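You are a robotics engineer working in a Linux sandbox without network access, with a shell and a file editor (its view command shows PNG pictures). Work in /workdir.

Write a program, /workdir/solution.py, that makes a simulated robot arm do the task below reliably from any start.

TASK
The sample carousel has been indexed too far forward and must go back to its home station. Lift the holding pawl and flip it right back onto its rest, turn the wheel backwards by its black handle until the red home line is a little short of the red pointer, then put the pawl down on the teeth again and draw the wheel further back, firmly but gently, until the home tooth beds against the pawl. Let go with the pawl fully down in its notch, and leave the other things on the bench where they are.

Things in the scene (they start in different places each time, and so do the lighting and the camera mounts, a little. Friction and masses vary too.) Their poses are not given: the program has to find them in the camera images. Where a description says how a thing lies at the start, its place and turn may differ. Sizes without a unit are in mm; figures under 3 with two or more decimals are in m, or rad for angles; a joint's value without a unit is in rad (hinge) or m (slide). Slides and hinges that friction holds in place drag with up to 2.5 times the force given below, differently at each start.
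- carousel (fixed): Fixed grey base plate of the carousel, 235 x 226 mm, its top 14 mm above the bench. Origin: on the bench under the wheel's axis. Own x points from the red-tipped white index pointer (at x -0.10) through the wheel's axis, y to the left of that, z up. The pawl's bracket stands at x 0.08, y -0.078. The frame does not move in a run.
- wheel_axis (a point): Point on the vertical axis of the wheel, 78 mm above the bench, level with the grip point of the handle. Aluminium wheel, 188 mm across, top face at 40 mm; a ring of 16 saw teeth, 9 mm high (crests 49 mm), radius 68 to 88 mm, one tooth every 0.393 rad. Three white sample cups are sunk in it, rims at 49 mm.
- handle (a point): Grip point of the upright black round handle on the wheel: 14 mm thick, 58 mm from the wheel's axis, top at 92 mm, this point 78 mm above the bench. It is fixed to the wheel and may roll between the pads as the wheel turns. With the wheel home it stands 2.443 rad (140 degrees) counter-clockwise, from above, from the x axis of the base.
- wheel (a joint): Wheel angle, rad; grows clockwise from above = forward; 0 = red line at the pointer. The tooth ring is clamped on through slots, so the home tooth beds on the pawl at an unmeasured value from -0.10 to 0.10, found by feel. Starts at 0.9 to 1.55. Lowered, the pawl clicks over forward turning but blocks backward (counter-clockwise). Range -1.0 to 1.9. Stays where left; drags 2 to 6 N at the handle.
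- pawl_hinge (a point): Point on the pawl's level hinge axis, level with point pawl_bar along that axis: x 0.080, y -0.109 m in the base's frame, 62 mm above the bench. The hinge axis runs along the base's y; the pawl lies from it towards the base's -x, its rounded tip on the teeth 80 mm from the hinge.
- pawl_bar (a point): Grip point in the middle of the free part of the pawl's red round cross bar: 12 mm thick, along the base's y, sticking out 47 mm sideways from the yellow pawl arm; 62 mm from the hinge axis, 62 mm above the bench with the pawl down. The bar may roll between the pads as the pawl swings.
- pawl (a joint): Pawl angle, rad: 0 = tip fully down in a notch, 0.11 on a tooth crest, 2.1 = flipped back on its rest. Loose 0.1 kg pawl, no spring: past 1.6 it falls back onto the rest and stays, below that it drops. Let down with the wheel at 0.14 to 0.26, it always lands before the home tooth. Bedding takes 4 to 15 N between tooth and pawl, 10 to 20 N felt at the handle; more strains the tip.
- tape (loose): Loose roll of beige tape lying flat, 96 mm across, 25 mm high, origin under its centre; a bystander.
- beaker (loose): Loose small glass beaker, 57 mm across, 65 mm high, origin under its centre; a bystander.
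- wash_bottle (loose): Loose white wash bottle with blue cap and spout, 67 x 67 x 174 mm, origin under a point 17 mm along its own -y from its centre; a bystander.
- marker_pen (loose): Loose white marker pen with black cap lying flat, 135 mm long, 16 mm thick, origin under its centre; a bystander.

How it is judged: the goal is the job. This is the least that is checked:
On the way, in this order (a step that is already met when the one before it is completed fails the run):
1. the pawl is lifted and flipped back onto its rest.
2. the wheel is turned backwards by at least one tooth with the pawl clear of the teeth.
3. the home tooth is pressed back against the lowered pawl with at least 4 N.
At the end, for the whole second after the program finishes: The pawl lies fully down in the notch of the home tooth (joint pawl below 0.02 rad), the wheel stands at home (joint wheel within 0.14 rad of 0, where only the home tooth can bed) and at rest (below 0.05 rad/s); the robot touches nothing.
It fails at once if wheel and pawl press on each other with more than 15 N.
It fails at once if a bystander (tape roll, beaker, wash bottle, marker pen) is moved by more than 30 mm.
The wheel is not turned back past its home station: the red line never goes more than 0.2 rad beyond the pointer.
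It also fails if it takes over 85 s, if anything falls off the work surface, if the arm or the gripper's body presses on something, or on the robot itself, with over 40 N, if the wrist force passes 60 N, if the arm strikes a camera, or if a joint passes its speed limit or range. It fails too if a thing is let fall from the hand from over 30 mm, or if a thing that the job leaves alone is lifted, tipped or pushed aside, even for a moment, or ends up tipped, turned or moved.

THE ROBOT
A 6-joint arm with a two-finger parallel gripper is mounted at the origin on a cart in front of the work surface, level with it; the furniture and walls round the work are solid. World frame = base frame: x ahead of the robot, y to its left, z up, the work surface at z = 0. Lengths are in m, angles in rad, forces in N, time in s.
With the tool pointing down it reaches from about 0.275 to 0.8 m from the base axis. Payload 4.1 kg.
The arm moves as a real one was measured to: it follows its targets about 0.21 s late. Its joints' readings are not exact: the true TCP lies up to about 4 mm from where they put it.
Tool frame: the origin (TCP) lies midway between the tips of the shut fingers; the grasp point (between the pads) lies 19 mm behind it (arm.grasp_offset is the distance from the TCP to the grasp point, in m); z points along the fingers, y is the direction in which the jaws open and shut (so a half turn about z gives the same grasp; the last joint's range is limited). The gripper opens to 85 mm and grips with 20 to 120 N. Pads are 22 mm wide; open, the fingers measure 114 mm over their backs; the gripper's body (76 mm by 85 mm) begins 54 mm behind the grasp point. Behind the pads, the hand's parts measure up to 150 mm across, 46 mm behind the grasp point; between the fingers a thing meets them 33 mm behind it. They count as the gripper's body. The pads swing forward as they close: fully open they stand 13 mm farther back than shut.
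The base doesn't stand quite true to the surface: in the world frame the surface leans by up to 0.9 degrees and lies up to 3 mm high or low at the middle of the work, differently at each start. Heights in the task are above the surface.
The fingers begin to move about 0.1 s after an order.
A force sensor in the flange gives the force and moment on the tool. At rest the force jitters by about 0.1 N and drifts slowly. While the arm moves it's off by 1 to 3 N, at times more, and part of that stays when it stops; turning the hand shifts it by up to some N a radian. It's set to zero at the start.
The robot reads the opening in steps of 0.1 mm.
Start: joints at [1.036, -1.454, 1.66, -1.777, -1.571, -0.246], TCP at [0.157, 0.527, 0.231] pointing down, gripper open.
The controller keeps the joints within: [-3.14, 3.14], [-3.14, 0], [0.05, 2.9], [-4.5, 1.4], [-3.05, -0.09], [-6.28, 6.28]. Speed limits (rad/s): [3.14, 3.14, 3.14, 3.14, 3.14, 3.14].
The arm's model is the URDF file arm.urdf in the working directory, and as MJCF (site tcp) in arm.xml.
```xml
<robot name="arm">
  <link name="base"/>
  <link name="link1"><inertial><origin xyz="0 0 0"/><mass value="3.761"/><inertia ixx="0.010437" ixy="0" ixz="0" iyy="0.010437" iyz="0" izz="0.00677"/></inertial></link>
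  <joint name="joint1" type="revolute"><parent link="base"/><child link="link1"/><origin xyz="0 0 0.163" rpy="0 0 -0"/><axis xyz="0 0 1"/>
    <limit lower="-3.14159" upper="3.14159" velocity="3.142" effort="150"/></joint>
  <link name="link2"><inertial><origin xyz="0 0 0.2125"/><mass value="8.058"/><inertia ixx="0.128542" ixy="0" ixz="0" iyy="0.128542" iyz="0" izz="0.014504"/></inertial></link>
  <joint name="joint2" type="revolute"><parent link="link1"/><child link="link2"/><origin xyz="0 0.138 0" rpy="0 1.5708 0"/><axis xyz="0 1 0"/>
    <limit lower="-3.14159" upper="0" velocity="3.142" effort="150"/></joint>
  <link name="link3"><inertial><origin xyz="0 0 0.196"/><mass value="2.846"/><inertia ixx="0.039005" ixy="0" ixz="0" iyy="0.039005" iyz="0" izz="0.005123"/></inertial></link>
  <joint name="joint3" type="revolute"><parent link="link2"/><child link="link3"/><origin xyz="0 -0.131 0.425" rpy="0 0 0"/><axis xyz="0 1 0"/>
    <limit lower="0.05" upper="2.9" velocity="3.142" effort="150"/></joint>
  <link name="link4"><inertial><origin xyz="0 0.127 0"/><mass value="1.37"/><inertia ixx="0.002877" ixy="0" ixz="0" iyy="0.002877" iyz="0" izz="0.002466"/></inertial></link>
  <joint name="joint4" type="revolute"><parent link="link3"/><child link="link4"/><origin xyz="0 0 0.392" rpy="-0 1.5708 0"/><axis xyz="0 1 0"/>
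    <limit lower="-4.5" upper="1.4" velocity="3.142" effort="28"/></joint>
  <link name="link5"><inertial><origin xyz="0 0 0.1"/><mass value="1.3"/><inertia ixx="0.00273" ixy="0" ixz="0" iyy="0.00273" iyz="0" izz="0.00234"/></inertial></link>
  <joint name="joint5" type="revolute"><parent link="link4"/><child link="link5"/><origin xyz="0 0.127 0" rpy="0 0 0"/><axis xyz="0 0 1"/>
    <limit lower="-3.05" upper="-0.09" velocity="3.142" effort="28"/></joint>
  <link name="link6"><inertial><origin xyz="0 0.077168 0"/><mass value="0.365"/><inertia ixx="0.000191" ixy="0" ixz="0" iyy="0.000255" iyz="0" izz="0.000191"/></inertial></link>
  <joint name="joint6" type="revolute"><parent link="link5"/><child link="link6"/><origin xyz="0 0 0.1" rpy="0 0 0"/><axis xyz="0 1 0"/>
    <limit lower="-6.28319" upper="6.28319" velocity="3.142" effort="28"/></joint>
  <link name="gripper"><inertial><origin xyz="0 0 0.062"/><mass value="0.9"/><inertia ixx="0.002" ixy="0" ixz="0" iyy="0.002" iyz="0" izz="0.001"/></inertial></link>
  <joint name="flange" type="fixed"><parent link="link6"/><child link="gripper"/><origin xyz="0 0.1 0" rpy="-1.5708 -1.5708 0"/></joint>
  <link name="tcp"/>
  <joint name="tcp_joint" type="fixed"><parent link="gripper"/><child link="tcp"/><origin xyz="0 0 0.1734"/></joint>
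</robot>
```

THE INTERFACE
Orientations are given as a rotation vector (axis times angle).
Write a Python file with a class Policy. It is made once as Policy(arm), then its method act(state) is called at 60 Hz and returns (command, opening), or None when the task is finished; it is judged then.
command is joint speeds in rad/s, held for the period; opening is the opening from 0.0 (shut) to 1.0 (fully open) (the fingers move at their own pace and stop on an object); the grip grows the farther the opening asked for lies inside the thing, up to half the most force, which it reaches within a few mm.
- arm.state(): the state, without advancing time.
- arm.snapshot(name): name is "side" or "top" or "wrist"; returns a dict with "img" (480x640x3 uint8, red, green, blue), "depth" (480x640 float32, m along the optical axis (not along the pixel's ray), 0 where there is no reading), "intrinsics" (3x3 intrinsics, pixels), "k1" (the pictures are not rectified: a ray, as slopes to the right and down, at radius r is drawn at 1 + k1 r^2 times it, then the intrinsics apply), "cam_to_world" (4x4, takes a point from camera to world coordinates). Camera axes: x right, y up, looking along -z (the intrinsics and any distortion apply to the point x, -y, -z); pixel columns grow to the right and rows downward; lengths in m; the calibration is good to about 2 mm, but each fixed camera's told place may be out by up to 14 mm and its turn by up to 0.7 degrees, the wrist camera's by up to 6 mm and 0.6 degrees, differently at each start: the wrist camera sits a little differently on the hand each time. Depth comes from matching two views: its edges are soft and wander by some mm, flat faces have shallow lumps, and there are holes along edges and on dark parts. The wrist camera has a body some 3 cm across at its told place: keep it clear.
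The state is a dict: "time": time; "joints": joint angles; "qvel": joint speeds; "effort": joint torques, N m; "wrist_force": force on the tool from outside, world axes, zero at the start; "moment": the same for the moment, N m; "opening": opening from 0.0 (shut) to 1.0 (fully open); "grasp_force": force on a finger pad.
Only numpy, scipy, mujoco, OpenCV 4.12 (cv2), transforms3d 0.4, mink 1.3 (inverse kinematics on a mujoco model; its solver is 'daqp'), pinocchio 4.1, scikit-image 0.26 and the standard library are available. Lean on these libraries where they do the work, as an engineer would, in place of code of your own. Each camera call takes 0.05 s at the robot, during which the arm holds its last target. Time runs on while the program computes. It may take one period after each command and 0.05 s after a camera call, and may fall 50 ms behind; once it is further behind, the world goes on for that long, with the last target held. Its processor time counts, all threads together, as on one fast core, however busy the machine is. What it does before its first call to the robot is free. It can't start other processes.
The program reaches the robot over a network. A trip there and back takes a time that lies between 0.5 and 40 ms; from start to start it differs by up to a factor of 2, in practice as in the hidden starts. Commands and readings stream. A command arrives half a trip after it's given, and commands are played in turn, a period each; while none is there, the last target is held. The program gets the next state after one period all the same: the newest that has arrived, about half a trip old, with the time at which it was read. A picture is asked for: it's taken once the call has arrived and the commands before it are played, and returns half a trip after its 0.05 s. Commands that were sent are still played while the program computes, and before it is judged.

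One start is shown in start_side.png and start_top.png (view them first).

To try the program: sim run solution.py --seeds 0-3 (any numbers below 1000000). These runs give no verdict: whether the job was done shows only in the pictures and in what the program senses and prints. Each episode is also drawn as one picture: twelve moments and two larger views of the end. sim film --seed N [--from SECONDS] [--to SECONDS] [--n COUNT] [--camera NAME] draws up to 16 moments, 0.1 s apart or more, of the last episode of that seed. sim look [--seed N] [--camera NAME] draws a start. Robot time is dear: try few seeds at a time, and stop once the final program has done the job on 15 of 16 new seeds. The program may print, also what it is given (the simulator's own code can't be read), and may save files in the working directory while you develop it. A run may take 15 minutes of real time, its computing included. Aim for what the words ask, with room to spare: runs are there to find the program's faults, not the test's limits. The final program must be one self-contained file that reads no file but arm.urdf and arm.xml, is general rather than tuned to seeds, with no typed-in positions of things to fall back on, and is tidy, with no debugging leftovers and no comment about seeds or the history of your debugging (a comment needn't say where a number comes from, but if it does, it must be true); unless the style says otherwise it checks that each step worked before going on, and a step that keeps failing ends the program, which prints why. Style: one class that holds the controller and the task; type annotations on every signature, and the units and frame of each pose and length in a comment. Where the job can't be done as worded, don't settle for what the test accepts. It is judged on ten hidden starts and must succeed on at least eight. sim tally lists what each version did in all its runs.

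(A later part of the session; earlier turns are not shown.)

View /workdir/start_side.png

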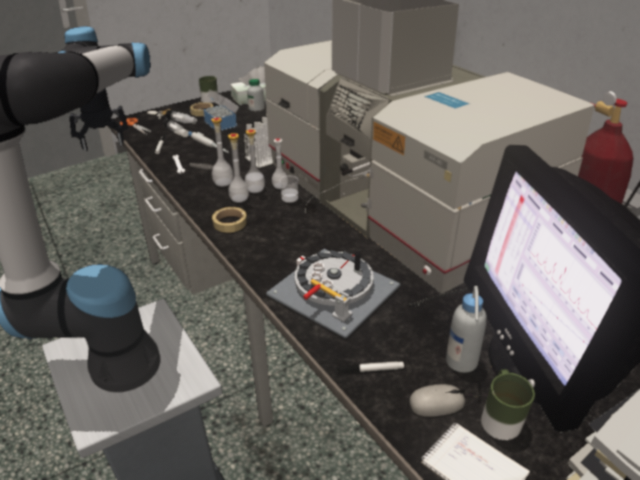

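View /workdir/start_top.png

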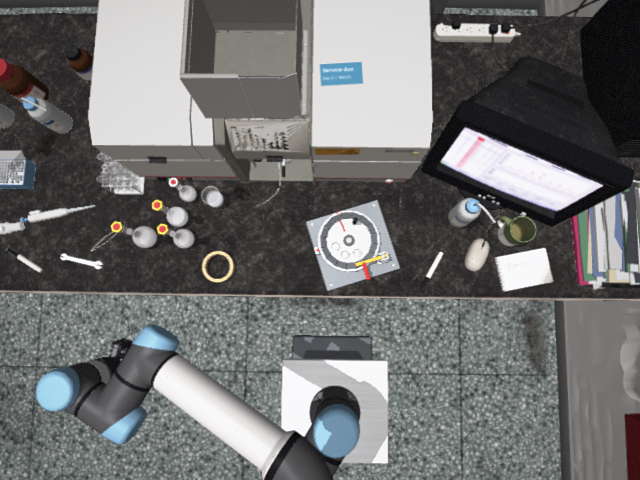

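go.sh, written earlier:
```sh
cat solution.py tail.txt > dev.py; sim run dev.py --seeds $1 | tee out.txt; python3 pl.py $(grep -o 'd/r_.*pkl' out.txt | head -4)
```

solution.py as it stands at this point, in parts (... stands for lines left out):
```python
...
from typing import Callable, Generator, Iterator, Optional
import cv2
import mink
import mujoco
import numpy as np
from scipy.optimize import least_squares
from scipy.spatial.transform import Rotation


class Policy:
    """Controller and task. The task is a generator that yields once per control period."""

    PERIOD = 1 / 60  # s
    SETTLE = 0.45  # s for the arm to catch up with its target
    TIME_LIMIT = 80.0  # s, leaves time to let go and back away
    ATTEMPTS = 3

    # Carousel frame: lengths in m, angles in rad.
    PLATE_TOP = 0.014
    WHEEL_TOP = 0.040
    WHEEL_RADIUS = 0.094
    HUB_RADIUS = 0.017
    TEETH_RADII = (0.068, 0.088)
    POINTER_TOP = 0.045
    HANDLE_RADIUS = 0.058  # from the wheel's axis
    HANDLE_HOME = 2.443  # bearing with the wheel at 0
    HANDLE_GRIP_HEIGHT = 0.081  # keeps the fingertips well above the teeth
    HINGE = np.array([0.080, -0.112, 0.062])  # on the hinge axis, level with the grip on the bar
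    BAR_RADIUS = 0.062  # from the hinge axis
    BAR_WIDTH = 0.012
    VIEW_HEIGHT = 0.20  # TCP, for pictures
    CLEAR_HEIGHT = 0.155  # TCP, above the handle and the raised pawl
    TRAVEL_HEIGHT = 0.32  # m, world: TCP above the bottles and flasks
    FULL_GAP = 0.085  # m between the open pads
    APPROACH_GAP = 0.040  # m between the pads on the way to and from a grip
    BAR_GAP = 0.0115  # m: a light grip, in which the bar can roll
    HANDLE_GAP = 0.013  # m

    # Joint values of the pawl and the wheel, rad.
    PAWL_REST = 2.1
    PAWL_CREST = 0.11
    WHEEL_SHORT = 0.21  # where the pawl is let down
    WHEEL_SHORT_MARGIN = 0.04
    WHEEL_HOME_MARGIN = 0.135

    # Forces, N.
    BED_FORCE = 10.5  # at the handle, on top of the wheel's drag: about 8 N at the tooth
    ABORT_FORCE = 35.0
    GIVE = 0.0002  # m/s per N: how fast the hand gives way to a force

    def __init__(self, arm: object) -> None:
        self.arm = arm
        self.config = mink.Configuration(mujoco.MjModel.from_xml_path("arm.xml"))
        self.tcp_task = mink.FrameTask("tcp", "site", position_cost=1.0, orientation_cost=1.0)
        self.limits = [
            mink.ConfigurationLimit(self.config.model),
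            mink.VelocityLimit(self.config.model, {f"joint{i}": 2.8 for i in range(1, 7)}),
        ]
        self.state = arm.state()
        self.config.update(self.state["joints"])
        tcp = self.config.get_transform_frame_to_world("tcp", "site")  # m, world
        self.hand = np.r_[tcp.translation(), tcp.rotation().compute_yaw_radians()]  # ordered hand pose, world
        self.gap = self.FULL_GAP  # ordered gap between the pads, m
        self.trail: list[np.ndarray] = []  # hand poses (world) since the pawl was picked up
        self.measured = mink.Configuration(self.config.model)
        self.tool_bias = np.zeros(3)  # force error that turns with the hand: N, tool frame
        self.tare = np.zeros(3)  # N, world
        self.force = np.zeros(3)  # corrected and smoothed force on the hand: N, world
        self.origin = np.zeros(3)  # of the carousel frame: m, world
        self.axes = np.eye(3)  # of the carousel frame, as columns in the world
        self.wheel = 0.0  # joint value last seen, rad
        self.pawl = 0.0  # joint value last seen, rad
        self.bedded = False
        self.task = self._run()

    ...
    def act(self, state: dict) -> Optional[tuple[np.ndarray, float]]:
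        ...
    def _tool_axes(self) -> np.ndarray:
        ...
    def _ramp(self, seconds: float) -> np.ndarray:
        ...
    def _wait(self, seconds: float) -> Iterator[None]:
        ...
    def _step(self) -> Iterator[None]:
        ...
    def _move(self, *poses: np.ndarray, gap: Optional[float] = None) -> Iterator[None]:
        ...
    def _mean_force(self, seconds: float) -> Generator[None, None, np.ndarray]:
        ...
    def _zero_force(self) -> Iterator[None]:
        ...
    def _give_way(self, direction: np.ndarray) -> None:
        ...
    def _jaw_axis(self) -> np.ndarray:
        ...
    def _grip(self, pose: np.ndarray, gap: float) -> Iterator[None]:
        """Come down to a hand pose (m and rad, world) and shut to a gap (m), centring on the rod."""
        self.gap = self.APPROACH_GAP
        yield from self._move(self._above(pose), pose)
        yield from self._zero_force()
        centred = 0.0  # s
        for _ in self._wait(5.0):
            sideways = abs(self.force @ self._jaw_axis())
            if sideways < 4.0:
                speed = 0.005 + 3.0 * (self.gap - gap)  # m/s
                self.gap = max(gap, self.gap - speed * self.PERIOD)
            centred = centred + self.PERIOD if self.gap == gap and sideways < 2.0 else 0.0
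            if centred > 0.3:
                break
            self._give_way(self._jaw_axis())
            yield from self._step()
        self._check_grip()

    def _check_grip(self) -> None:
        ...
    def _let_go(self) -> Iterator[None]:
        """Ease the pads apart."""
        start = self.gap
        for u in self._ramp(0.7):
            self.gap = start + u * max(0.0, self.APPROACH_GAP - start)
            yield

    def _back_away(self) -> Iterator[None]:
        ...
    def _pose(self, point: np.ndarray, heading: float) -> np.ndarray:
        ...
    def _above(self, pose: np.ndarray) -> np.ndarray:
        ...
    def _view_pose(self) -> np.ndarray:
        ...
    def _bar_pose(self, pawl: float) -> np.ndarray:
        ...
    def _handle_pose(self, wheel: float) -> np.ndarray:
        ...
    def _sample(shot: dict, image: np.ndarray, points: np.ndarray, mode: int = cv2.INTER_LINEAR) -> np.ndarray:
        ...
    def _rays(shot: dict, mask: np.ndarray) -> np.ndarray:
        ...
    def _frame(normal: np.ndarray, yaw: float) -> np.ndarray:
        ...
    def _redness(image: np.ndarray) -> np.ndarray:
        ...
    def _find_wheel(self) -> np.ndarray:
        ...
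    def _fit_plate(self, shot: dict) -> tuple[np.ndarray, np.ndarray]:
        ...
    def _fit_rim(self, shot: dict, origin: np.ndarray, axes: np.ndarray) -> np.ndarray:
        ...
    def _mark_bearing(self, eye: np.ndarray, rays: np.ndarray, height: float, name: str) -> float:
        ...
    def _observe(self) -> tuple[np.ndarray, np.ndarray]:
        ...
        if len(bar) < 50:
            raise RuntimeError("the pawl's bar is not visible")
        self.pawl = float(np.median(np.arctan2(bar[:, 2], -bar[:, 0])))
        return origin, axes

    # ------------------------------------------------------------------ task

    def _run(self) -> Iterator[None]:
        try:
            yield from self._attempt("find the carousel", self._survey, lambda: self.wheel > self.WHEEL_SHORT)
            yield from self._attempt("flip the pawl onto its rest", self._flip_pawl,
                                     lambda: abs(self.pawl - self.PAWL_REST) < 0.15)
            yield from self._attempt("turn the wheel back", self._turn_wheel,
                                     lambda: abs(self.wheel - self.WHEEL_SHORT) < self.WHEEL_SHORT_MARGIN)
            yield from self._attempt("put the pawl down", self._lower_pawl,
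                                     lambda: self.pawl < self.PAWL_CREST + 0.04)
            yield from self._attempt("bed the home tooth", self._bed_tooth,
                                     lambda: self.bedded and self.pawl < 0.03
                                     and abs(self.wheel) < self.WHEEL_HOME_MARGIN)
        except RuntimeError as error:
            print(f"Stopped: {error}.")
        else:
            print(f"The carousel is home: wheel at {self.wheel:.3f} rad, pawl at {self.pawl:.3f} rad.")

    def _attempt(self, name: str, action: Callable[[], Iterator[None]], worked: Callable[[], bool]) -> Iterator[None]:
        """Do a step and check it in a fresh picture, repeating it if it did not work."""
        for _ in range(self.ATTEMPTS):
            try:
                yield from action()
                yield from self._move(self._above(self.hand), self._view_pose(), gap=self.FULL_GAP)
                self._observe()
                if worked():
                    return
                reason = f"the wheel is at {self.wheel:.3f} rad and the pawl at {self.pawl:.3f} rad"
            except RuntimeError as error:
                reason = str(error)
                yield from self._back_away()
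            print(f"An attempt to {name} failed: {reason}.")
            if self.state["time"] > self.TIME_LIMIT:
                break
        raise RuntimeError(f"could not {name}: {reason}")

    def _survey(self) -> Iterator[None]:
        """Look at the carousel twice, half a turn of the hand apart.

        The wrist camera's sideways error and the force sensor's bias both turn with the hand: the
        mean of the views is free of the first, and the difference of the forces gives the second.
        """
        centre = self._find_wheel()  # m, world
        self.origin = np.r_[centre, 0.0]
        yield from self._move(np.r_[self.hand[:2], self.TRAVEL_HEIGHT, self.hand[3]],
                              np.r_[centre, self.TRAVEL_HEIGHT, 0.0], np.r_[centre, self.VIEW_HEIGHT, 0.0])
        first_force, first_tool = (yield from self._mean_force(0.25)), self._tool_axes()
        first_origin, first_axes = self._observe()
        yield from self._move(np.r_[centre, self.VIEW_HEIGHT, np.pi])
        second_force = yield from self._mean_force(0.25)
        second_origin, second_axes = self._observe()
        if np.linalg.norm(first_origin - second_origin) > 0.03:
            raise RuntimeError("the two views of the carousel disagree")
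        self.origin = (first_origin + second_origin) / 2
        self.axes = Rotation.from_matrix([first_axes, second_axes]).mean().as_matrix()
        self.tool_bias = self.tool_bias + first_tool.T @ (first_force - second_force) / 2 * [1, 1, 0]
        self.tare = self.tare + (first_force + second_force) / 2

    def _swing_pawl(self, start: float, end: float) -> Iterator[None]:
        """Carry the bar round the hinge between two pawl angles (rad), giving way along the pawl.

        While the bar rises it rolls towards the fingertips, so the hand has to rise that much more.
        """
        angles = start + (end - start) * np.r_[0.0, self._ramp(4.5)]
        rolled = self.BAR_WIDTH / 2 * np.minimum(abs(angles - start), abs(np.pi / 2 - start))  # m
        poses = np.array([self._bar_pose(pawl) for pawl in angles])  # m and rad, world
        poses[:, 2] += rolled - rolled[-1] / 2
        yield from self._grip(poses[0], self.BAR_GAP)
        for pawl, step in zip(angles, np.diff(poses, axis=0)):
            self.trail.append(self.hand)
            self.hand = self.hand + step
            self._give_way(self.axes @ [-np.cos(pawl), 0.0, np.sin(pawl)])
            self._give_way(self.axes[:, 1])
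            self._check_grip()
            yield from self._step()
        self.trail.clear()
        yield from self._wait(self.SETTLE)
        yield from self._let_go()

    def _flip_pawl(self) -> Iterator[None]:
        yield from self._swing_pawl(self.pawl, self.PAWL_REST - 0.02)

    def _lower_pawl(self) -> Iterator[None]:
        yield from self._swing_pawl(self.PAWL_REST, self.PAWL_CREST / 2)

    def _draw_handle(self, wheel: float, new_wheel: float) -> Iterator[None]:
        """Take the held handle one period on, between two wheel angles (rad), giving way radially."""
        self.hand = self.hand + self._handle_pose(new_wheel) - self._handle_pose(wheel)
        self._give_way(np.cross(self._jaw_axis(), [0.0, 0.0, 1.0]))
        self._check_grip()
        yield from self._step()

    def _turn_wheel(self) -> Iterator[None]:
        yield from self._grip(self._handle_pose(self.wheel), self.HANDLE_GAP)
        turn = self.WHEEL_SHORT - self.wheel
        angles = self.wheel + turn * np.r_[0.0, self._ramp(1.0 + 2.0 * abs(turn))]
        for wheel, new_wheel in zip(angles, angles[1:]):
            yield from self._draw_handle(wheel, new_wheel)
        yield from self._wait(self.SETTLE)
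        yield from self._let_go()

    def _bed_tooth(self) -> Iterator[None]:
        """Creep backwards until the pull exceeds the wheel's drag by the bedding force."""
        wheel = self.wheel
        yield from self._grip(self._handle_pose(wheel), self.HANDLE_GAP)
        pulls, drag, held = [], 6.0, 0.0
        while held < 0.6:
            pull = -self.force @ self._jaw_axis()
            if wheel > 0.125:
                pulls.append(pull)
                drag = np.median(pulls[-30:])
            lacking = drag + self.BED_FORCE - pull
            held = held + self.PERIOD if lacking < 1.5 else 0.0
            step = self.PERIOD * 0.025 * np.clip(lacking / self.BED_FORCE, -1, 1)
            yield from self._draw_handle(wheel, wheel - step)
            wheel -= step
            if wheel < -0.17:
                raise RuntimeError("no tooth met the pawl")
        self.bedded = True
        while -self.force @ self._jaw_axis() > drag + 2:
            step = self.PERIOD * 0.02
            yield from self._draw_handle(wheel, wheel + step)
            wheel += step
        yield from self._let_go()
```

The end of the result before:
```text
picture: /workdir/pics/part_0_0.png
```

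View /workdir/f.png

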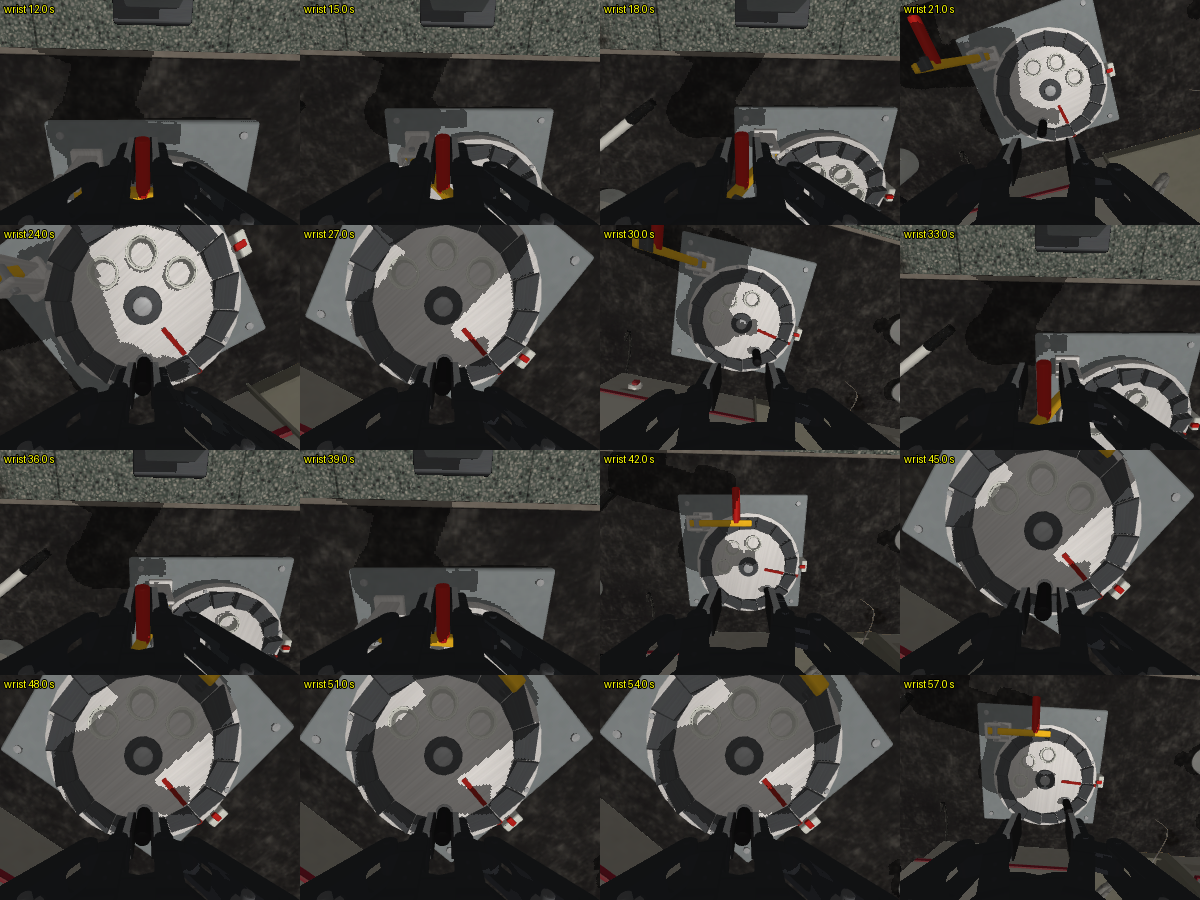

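```bash
cd /workdir; python3 - <<'E'
s=open('solution.py').read()
a=s.index("    def _run(")
s=s[:a]+'''    def _run(self) -> Iterator[None]:
        try:
            yield from self._survey()
            yield from self._attempt("flip the pawl onto its rest", self._flip_pawl, self._pawl_is_back)
            yield from self._attempt("turn the wheel back", self._turn_wheel, self._wheel_is_short)
            yield from self._attempt("put the pawl down", self._lower_pawl, self._pawl_is_down)
            yield from self._attempt("bed the home tooth", self._bed_tooth, self._is_home)
        except RuntimeError as error:
            print(f"Stopped: {error}.")
        else:
            print(f"The carousel is home: wheel at {self.wheel:.3f} rad, pawl at {self.pawl:.3f} rad.")

    def _pawl_is_back(self) -> bool:
        return abs(self.pawl - self.PAWL_REST) < 0.15

    def _wheel_is_short(self) -> bool:
        return abs(self.wheel - self.WHEEL_SHORT) < self.WHEEL_SHORT_MARGIN

    def _pawl_is_down(self) -> bool:
        return self.pawl < self.PAWL_CREST + self.PAWL_SIGHT_MARGIN

    def _is_home(self) -> bool:
        return self.bedded and self.pawl < self.PAWL_SIGHT_MARGIN and abs(self.wheel) < self.WHEEL_HOME_MARGIN

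    def _attempt(self, name: str, action: Callable[[], Iterator[None]], worked: Callable[[], bool]) -> Iterator[None]:
        """Do a step and check it in a fresh picture, repeating it if it did not work."""
        for _ in range(self.ATTEMPTS):
            fault = None
            try:
                yield from action()
            except RuntimeError as error:
                fault = str(error)
                yield from self._back_away()
            yield from self._look(self._above(self.hand), self._view_pose())
            if worked():
                return
            reason = fault or f"the wheel is at {self.wheel:.3f} rad and the pawl at {self.pawl:.3f} rad"
            print(f"An attempt to {name} failed: {reason}.")
        raise RuntimeError(f"could not {name}: {reason}")

    def _look(self, *poses: np.ndarray) -> Generator[None, None, tuple[np.ndarray, np.ndarray]]:
        """Move through hand poses (m and rad, world) and observe, from a little higher if that fails."""
        for _ in range(self.ATTEMPTS):
            yield from self._move(*poses, gap=self.FULL_GAP)
            try:
                return self._observe()
            except RuntimeError as error:
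                reason = str(error)
                poses = (self.hand + [0.0, 0.0, 0.015, 0.0],)
        raise RuntimeError(reason)

    def _survey(self) -> Iterator[None]:
        """Look at the carousel twice, half a turn of the hand apart.

        The wrist camera's sideways error and the force sensor's bias both turn with the hand: the
        mean of the views is free of the first, and the difference of the forces gives the second.
        """
        centre = self._find_wheel()  # m, world
        self.origin = np.r_[centre, 0.0]
        first_origin, first_axes = yield from self._look(
            np.r_[self.hand[:2], self.TRAVEL_HEIGHT, self.hand[3]],
            np.r_[centre, self.TRAVEL_HEIGHT, 0.0], np.r_[centre, self.VIEW_HEIGHT, 0.0])
        first_force = yield from self._mean_force(0.2)
        second_origin, second_axes = yield from self._look(np.r_[centre, self.VIEW_HEIGHT, np.pi])
        second_force = yield from self._mean_force(0.2)
        if np.linalg.norm(first_origin - second_origin) > 0.03:
            raise RuntimeError("the two views of the carousel disagree")
        self.origin = (first_origin + second_origin) / 2
        self.axes = Rotation.from_matrix([first_axes, second_axes]).mean().as_matrix()
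        self.tool_bias = self._tool_axes().T @ (second_force - first_force) / 2 * [1, 1, 0]
        self.tare = (first_force + second_force) / 2

    def _flip_pawl(self) -> Iterator[None]:
        yield from self._swing_pawl(self.PAWL_REST - 0.05)

    def _lower_pawl(self) -> Iterator[None]:
        yield from self._swing_pawl(self.PAWL_CREST + 0.02)

    def _swing_pawl(self, end: float) -> Iterator[None]:
        """Carry the bar round the hinge to a pawl angle (rad) just short of a stop, and set it down.

        While the bar rises it rolls towards the fingertips, so the hand has to rise that much more.
        """
        turn = end - self.pawl
        angles = self.pawl + turn * np.r_[0.0, self._ramp(4.2)]
        rolled = self.BAR_WIDTH / 2 * np.minimum(abs(angles - self.pawl), abs(np.pi / 2 - self.pawl))  # m
        poses = np.array([self._bar_pose(pawl) for pawl in angles])  # m and rad, world
        poses[:, 2] += rolled - rolled[-1] / 2
        yield from self._grip(poses[0], self.BAR_GAP)
        for pawl, step in zip(angles, np.diff(poses, axis=0)):
            self.trail.append(self.hand)
            self.hand = self.hand + step
            self._give_way(self.axes @ [-np.cos(pawl), 0.0, np.sin(pawl)])
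            self._give_way(self.axes[:, 1])
            self._check_grip()
            yield from self._step()
        self.trail.clear()
        yield from self._set_down(np.sign(turn) * self.axes @ [np.sin(end), 0.0, np.cos(end)])

    def _set_down(self, direction: np.ndarray) -> Iterator[None]:
        """Creep along a unit direction (world) until the pawl is felt to land, and let go."""
        resistance = []  # N
        for _ in self._wait(0.025 / self.LANDING_SPEED):
            self.hand = self.hand + np.r_[self.LANDING_SPEED * self.PERIOD * direction, 0.0]
            self._give_way(np.cross(direction, self.axes[:, 1]))
            yield from self._step()
            resistance.append(-self.force @ direction)
            if resistance[-1] > self.LANDING_FORCE + np.clip(np.median(resistance), -2.0, 3.0):
                yield from self._let_go()
                return
        raise RuntimeError("the pawl was not felt to land")

    def _grip_handle(self) -> Iterator[None]:
        """Grip the handle where it was last let go, or else where it is seen."""
        pose = self._handle_pose(self.wheel)
        if self.last_hold is not None and np.linalg.norm((self.last_hold - pose)[:3]) < 0.008:
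            pose[:2] = self.last_hold[:2]
        yield from self._grip(pose, self.HANDLE_GAP)

    def _pull(self) -> float:
        """The force (N) with which the hand draws the handle backwards."""
        return float(-self.force @ self._jaw_axis())

    def _draw_handle(self, turn: float) -> Iterator[None]:
        """Change the wheel's angle by `turn` (rad) in one period, giving way radially."""
        self.hand = self.hand + self._handle_pose(self.wheel + turn) - self._handle_pose(self.wheel)
        self.wheel += turn
        self._give_way(np.cross(self._jaw_axis(), [0.0, 0.0, 1.0]))
        self._check_grip()
        self.last_hold = self.hand
        yield from self._step()

    def _turn_wheel(self) -> Iterator[None]:
        """Turn the wheel to a little short of home, measuring its drag on the way."""
        yield from self._grip_handle()
        turn = self.WHEEL_SHORT - self.wheel
        pulls = []
        for share in np.diff(self._ramp(1.0 + 2.0 * abs(turn)), prepend=0.0):
            yield from self._draw_handle(turn * share)
            pulls.append(self._pull())
        self.drag = max(self.drag, float(np.median(pulls[len(pulls) // 2:])))
        yield from self._wait(self.SETTLE)
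        yield from self._let_go()

    def _bed_tooth(self) -> Iterator[None]:
        """Creep backwards until the pull exceeds the wheel's drag by the bedding force, then ease off."""
        self.bedded = False
        yield from self._grip_handle()
        start, drag, free_pulls = self.wheel, self.drag, []
        held = 0.0  # s
        while held < 0.6:
            # The drag is measured again once the wheel moves, for as long as no tooth can be met.
            if self.WHEEL_HOME_MARGIN < self.wheel < start - 0.035:
                free_pulls.append(self._pull())
                drag = np.clip(np.median(free_pulls), self.drag - 2.5, self.drag + 2.5)
            lacking = drag + self.BED_FORCE - self._pull()
            held = held + self.PERIOD if lacking < 1.5 else 0.0
            yield from self._draw_handle(-self.BED_SPEED * self.PERIOD * np.clip(lacking / self.BED_FORCE, -1, 1))
            if self.wheel < self.WHEEL_BACK_LIMIT:
                raise RuntimeError("no tooth met the pawl")
        self.bedded = True
        for _ in self._wait(1.0):
            if self._pull() < drag + self.BED_FORCE / 3:
                break
            yield from self._draw_handle(self.BED_SPEED / 2 * self.PERIOD)
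        yield from self._let_go()
'''
def rep(a,b):
    global s
    assert a in s,a
    s=s.replace(a,b)
rep('''    WHEEL_SHORT = 0.21  # where the pawl is let down
    WHEEL_SHORT_MARGIN = 0.04
    WHEEL_HOME_MARGIN = 0.135
''','''    PAWL_SIGHT_MARGIN = 0.035  # allows for the depth error at the bar
    WHEEL_SHORT = 0.20  # where the pawl is let down
    WHEEL_SHORT_MARGIN = 0.045
    WHEEL_HOME_MARGIN = 0.125
    WHEEL_BACK_LIMIT = -0.18

    LANDING_SPEED = 0.004  # m/s, of the bar
    BED_SPEED = 0.035  # rad/s, of the wheel
''')
rep("    BED_FORCE = 10.5 ","    LANDING_FORCE = 2.0\n    BED_FORCE = 11.0 ")
rep("        self.wheel = 0.0  # joint value last seen, rad","        self.wheel = 0.0  # joint value as last seen and since turned, rad")
rep("        self.bedded = False\n        self.task","""        self.last_hold: Optional[np.ndarray] = None  # hand pose (world) in which the handle was last held
        self.drag = 0.0  # of the wheel at the handle, N
        self.bedded = False
        self.task""")
rep('''        start = self.gap
        for u in self._ramp(0.7):
            self.gap = start + u * max(0.0, self.APPROACH_GAP - start)
            yield
''','''        for gap in np.geomspace(self.gap, max(self.gap, self.APPROACH_GAP), round(0.5 / self.PERIOD)):
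            self.gap = gap
            yield
''')
rep("TIME_LIMIT = 80.0  # s, leaves time to let go and back away","TIME_LIMIT = 81.0  # s, leaves time to let go and rise")
open('solution.py','w').write(s)
E
sh go.sh 1-3
```

View /workdir/m.png

```text
seed 1: ran (58.13 s, 0.1 s of it while the program computed)
  peaks (forces smoothed over 0.04 s; joint_speed as a share of its limit): {'wrist_N': 13.9, 'joint_speed': 0.65}
  printed:
    obs t=3.5 [ 0.5494  0.0971 -0.0027] yaw -1.5130 wheel 1.105 pawl 0.112 cpu 0.024
    obs t=7.0 [ 0.5551  0.0908 -0.0026] yaw -1.5161 wheel 1.108 pawl 0.099 cpu 0.020
    obs t=19.3 [ 0.555   0.0914 -0.0026] yaw -1.5149 wheel 1.115 pawl 2.097 cpu 0.025
    obs t=28.7 [ 0.5549  0.0914 -0.0026] yaw -1.5158 wheel 0.213 pawl 2.100 cpu 0.018
    obs t=41.2 [ 0.5549  0.0913 -0.0026] yaw -1.5175 wheel 0.211 pawl 0.075 cpu 0.019
    obs t=56.7 [ 0.555   0.0913 -0.0025] yaw -1.5156 wheel -0.007 pawl 0.012 cpu 0.019
    The carousel is home: wheel at -0.007 rad, pawl at 0.012 rad.
    d/r_552_93.pkl
seed 2: ran (54.46 s, 0.12 s of it while the program computed)
  peaks (forces smoothed over 0.04 s; joint_speed as a share of its limit): {'wrist_N': 15.24, 'joint_speed': 0.65}
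  printed:
    obs t=3.5 [ 0.5147  0.0463 -0.003 ] yaw -1.1763 wheel 1.269 pawl 0.034 cpu 0.024
    obs t=7.1 [ 0.5229  0.0533 -0.003 ] yaw -1.1749 wheel 1.281 pawl 0.025 cpu 0.018
    obs t=18.6 [ 0.5211  0.0547 -0.003 ] yaw -1.1720 wheel 1.286 pawl 2.096 cpu 0.020
    obs t=28.0 [ 0.5212  0.0546 -0.0031] yaw -1.1735 wheel 0.217 pawl 2.099 cpu 0.020
    obs t=39.9 [ 0.521   0.0545 -0.0031] yaw -1.1751 wheel 0.220 pawl 0.051 cpu 0.022
    obs t=53.0 [ 0.521   0.0545 -0.003 ] yaw -1.1743 wheel 0.055 pawl 0.003 cpu 0.020
    The carousel is home: wheel at 0.055 rad, pawl at 0.003 rad.
    d/r_518_49.pkl
seed 3: ran (57.34 s, 0.09 s of it while the program computed)
  peaks (forces smoothed over 0.04 s; joint_speed as a share of its limit): {'wrist_N': 14.79, 'joint_speed': 0.65}
  printed:
    obs t=3.6 [ 0.5364 -0.0206 -0.002 ] yaw -1.6230 wheel 0.965 pawl 0.075 cpu 0.023
    obs t=7.1 [ 0.5365 -0.0188 -0.0021] yaw -1.6195 wheel 0.981 pawl 0.067 cpu 0.022
    obs t=19.3 [ 0.5367 -0.0186 -0.002 ] yaw -1.6167 wheel 0.985 pawl 2.091 cpu 0.020
    obs t=28.2 [ 0.5367 -0.0188 -0.0021] yaw -1.6154 wheel 0.220 pawl 2.090 cpu 0.020
    obs t=40.8 [ 0.5366 -0.0187 -0.002 ] yaw -1.6207 wheel 0.217 pawl 0.071 cpu 0.022
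    obs t=55.9 [ 0.5366 -0.0187 -0.0021] yaw -1.6161 wheel 0.001 pawl 0.007 cpu 0.020
    The carousel is home: wheel at 0.001 rad, pawl at 0.007 rad.
    d/r_536_-19.pkl
seed 1 drawn, picture: /workdir/pics/film_9_1.png
seed 2 drawn, picture: /workdir/pics/film_9_2.png
seed 3 drawn, picture: /workdir/pics/film_9_3.png
3 run
```

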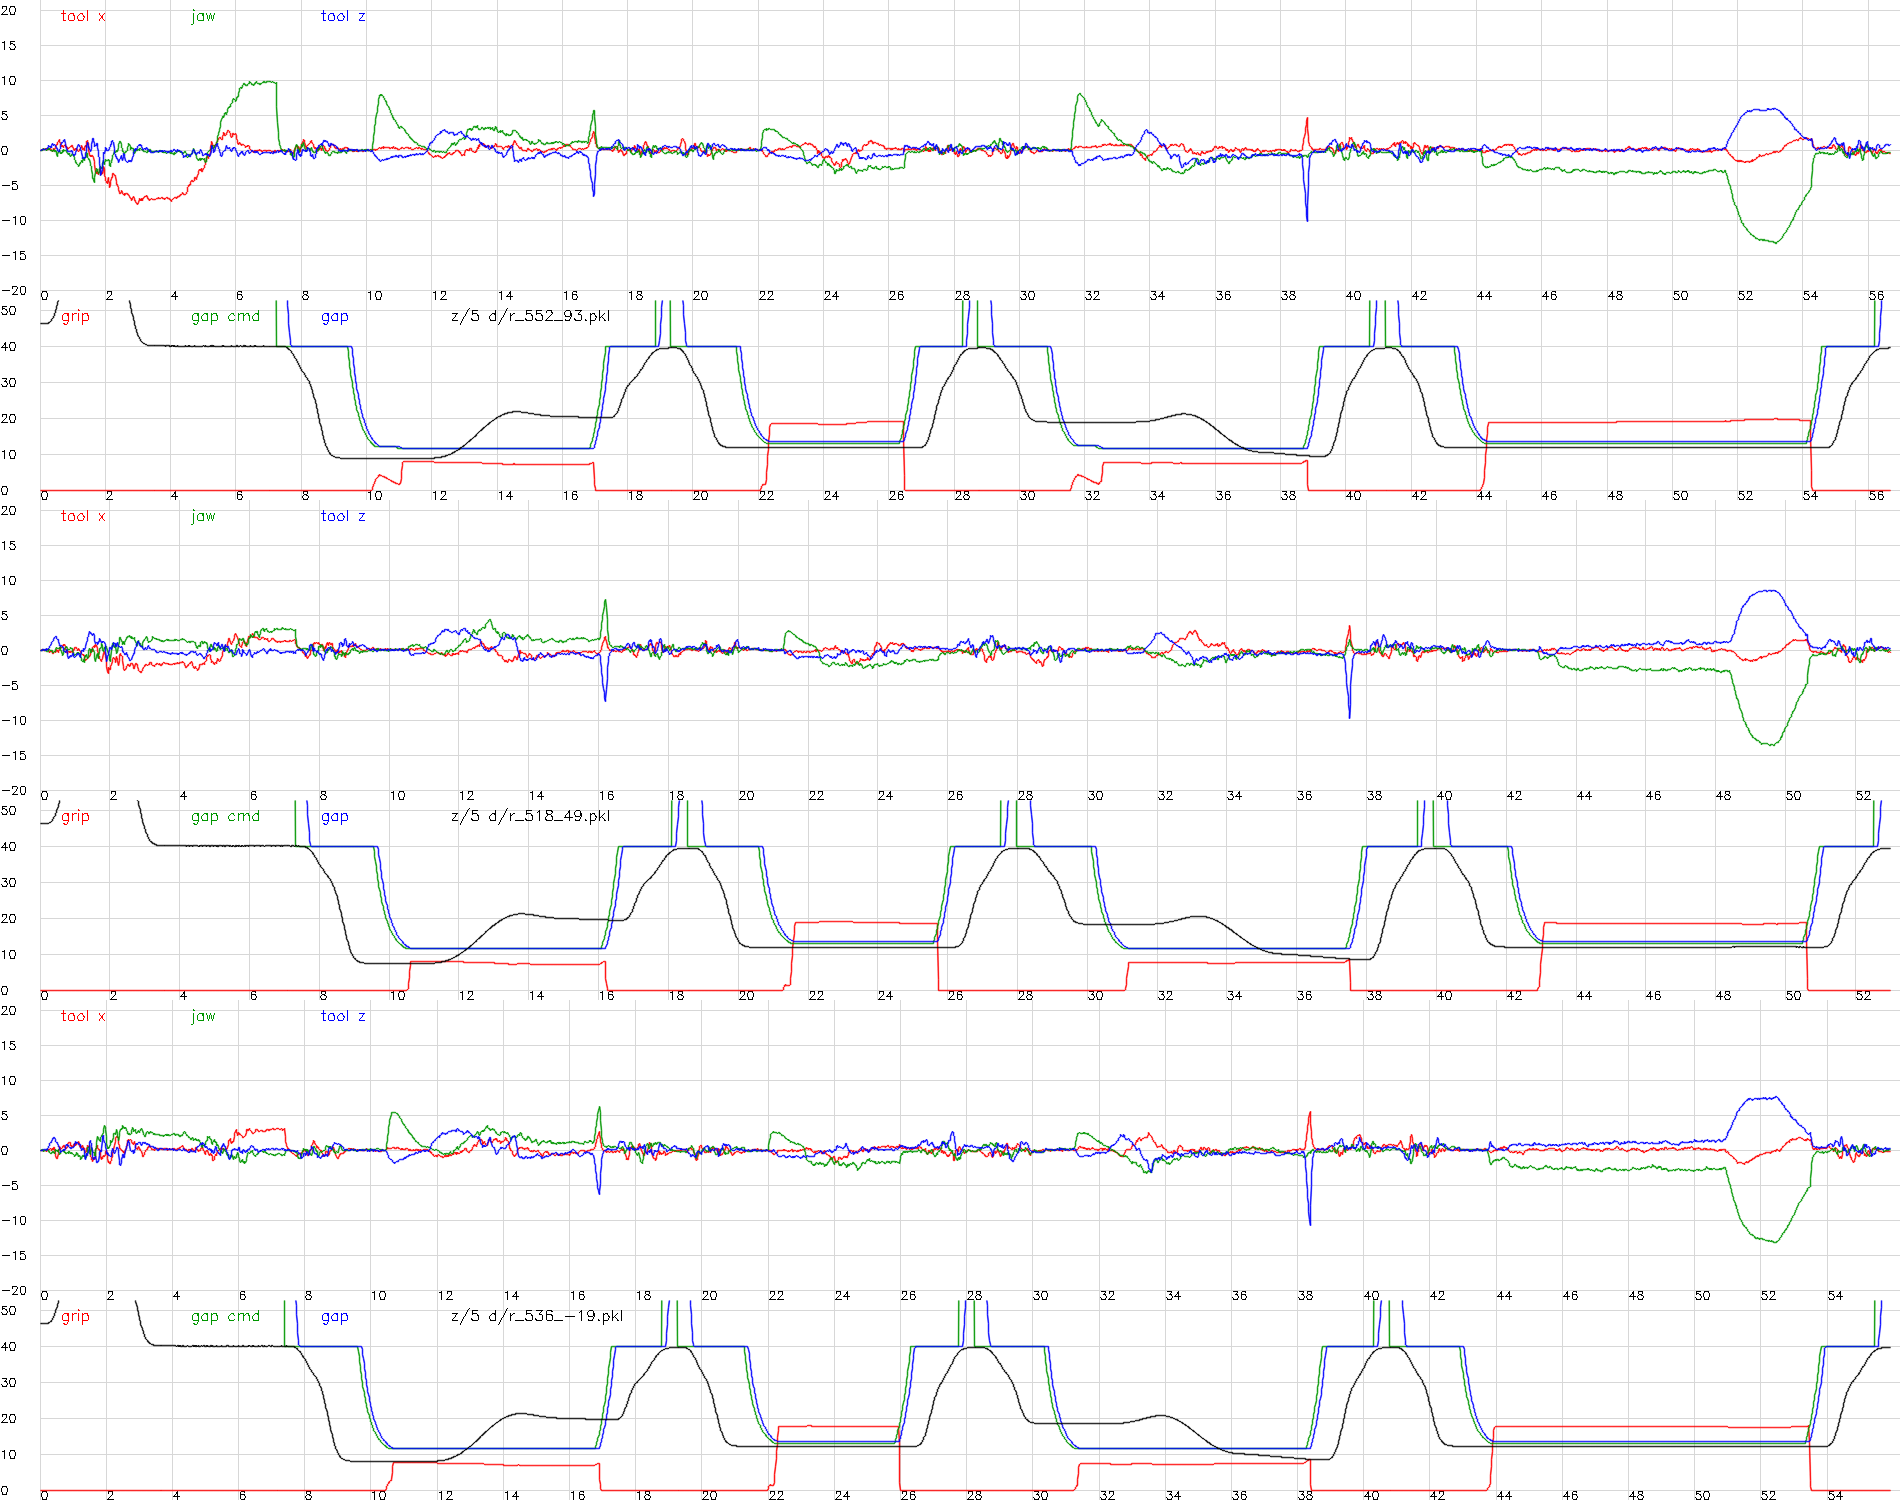

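```bash
cd /workdir; python3 - <<'E'
s=open('solution.py').read()
def rep(a,b):
    global s
    assert a in s,a
    s=s.replace(a,b)
rep("LANDING_SPEED = 0.004  # m/s, of the bar\n","LANDING_SPEED = 0.002  # m/s, of the bar\n    LANDING_REACH = 0.018  # m, the farthest the bar creeps\n")
rep("0.025 / self.LANDING_SPEED","self.LANDING_REACH / self.LANDING_SPEED")
rep("LANDING_FORCE = 2.0","LANDING_FORCE = 1.8")
rep("    SETTLE =","    LAG = 0.21  # s by which the arm trails its target\n    SETTLE =")
rep("""-2.0, 3.0):
""","""-2.0, 3.0):
                self.hand = self.hand - np.r_[self.LANDING_SPEED * self.LAG * direction, 0.0]
""")
rep("self.PAWL_CREST + 0.02","self.PAWL_CREST + 0.01")
rep("self.PAWL_REST - 0.05","self.PAWL_REST - 0.04")
rep("""        turn = self.WHEEL_SHORT - self.wheel
""","""        turn = self.WHEEL_SHORT - self.wheel
        turn += np.sign(turn) * self.WHEEL_FLEX
""")
rep("    WHEEL_HOME_MARGIN","    WHEEL_FLEX = 0.012  # of a turn, lost in the give of the hand\n    WHEEL_HOME_MARGIN")
rep("self._wait(5.0)","self._wait(7.0)")
rep("""                break
            self._give_way(self._jaw_axis())
            yield from self._step()
        self._check_grip()
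""","""                self._check_grip()
                return
            self._give_way(self._jaw_axis())
            yield from self._step()
        raise RuntimeError("the hand could not centre its grip")
""")
open('solution.py','w').write(s)
E
sed -i "s/s.ph=''/s.ph='find'/" tail.txt; sh go.sh 10-13
```

View /workdir/m.png

```text
seed 10: ran (56.75 s, 0.08 s of it while the program computed)
  peaks (forces smoothed over 0.04 s; joint_speed as a share of its limit): {'wrist_N': 15.34, 'joint_speed': 0.65}
  printed:
    obs t=3.6 [ 0.539  -0.0001 -0.0053] yaw -1.5978 wheel 1.116 pawl 0.108 cpu 0.025
    obs t=7.1 [ 0.5464 -0.0068 -0.0052] yaw -1.5950 wheel 1.124 pawl 0.096 cpu 0.020
    obs t=19.8 [ 0.5462 -0.0066 -0.0053] yaw -1.5938 wheel 1.128 pawl 2.101 cpu 0.020
    obs t=29.3 [ 0.5462 -0.0066 -0.0053] yaw -1.5982 wheel 0.194 pawl 2.105 cpu 0.017
    obs t=41.9 [ 0.5462 -0.0066 -0.0053] yaw -1.5946 wheel 0.196 pawl 0.056 cpu 0.019
    obs t=55.3 [ 0.5462 -0.0067 -0.0052] yaw -1.5981 wheel 0.038 pawl 0.011 cpu 0.021
    The carousel is home: wheel at 0.038 rad, pawl at 0.011 rad.
    d/r_542_-3.pkl
seed 11: ran (57.05 s, 0.1 s of it while the program computed)
  peaks (forces smoothed over 0.04 s; joint_speed as a share of its limit): {'wrist_N': 16.53, 'joint_speed': 0.65}
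  printed:
    obs t=3.5 [ 0.5356  0.034  -0.0069] yaw -1.4290 wheel 1.002 pawl 0.057 cpu 0.021
    obs t=7.1 [ 0.5454  0.0443 -0.0068] yaw -1.4302 wheel 1.015 pawl 0.049 cpu 0.021
    obs t=19.6 [ 0.5449  0.045  -0.0067] yaw -1.4294 wheel 1.012 pawl 2.095 cpu 0.020
    obs t=29.0 [ 0.5448  0.045  -0.0068] yaw -1.4306 wheel 0.201 pawl 2.099 cpu 0.020
    obs t=43.4 [ 0.5447  0.0449 -0.0068] yaw -1.4308 wheel 0.202 pawl 0.041 cpu 0.019
    obs t=55.6 [ 0.5447  0.0449 -0.0068] yaw -1.4335 wheel 0.090 pawl 0.007 cpu 0.016
    The carousel is home: wheel at 0.090 rad, pawl at 0.007 rad.
    d/r_540_39.pkl
seed 12: ran (58.66 s, 0.09 s of it while the program computed)
  peaks (forces smoothed over 0.04 s; joint_speed as a share of its limit): {'wrist_N': 14.65, 'joint_speed': 0.65}
  printed:
    obs t=3.4 [ 0.5282  0.1462 -0.0003] yaw -1.6149 wheel 1.124 pawl 0.073 cpu 0.024
    obs t=7.0 [ 0.5254  0.1462 -0.0002] yaw -1.6131 wheel 1.134 pawl 0.061 cpu 0.022
    obs t=19.4 [ 0.5256  0.1466 -0.0003] yaw -1.6124 wheel 1.136 pawl 2.099 cpu 0.017
    obs t=28.9 [ 0.5255  0.1464 -0.0003] yaw -1.6160 wheel 0.208 pawl 2.102 cpu 0.017
    obs t=40.6 [ 0.5255  0.1466 -0.0003] yaw -1.6117 wheel 0.212 pawl 0.087 cpu 0.016
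    obs t=57.2 [ 0.5254  0.1464 -0.0004] yaw -1.6152 wheel -0.048 pawl 0.013 cpu 0.017
    The carousel is home: wheel at -0.048 rad, pawl at 0.013 rad.
    d/r_526_146.pkl
seed 13: ran (57.41 s, 0.09 s of it while the program computed)
  peaks (forces smoothed over 0.04 s; joint_speed as a share of its limit): {'wrist_N': 15.82, 'joint_speed': 0.65}
  printed:
    obs t=3.6 [ 0.5453 -0.0107 -0.0001] yaw -1.6057 wheel 0.958 pawl 0.045 cpu 0.024
    obs t=7.1 [0.5425 0.0007 0.0001] yaw -1.6076 wheel 0.973 pawl 0.038 cpu 0.018
    obs t=19.6 [ 0.5427  0.0007 -0.0001] yaw -1.6024 wheel 0.977 pawl 2.091 cpu 0.018
    obs t=28.9 [ 0.5427  0.0009 -0.    ] yaw -1.6033 wheel 0.205 pawl 2.092 cpu 0.019
    obs t=43.7 [ 0.5428  0.0008 -0.0001] yaw -1.6006 wheel 0.205 pawl 0.037 cpu 0.016
    obs t=56.0 [ 0.5426  0.0009 -0.    ] yaw -1.6107 wheel 0.097 pawl 0.006 cpu 0.020
    The carousel is home: wheel at 0.097 rad, pawl at 0.006 rad.
    d/r_543_-4.pkl
seed 10 drawn, picture: /workdir/pics/film_13_10.png
seed 11 drawn, picture: /workdir/pics/film_13_11.png
seed 12 drawn, picture: /workdir/pics/film_13_12.png
seed 13 drawn, picture: /workdir/pics/film_13_13.png
4 run
```

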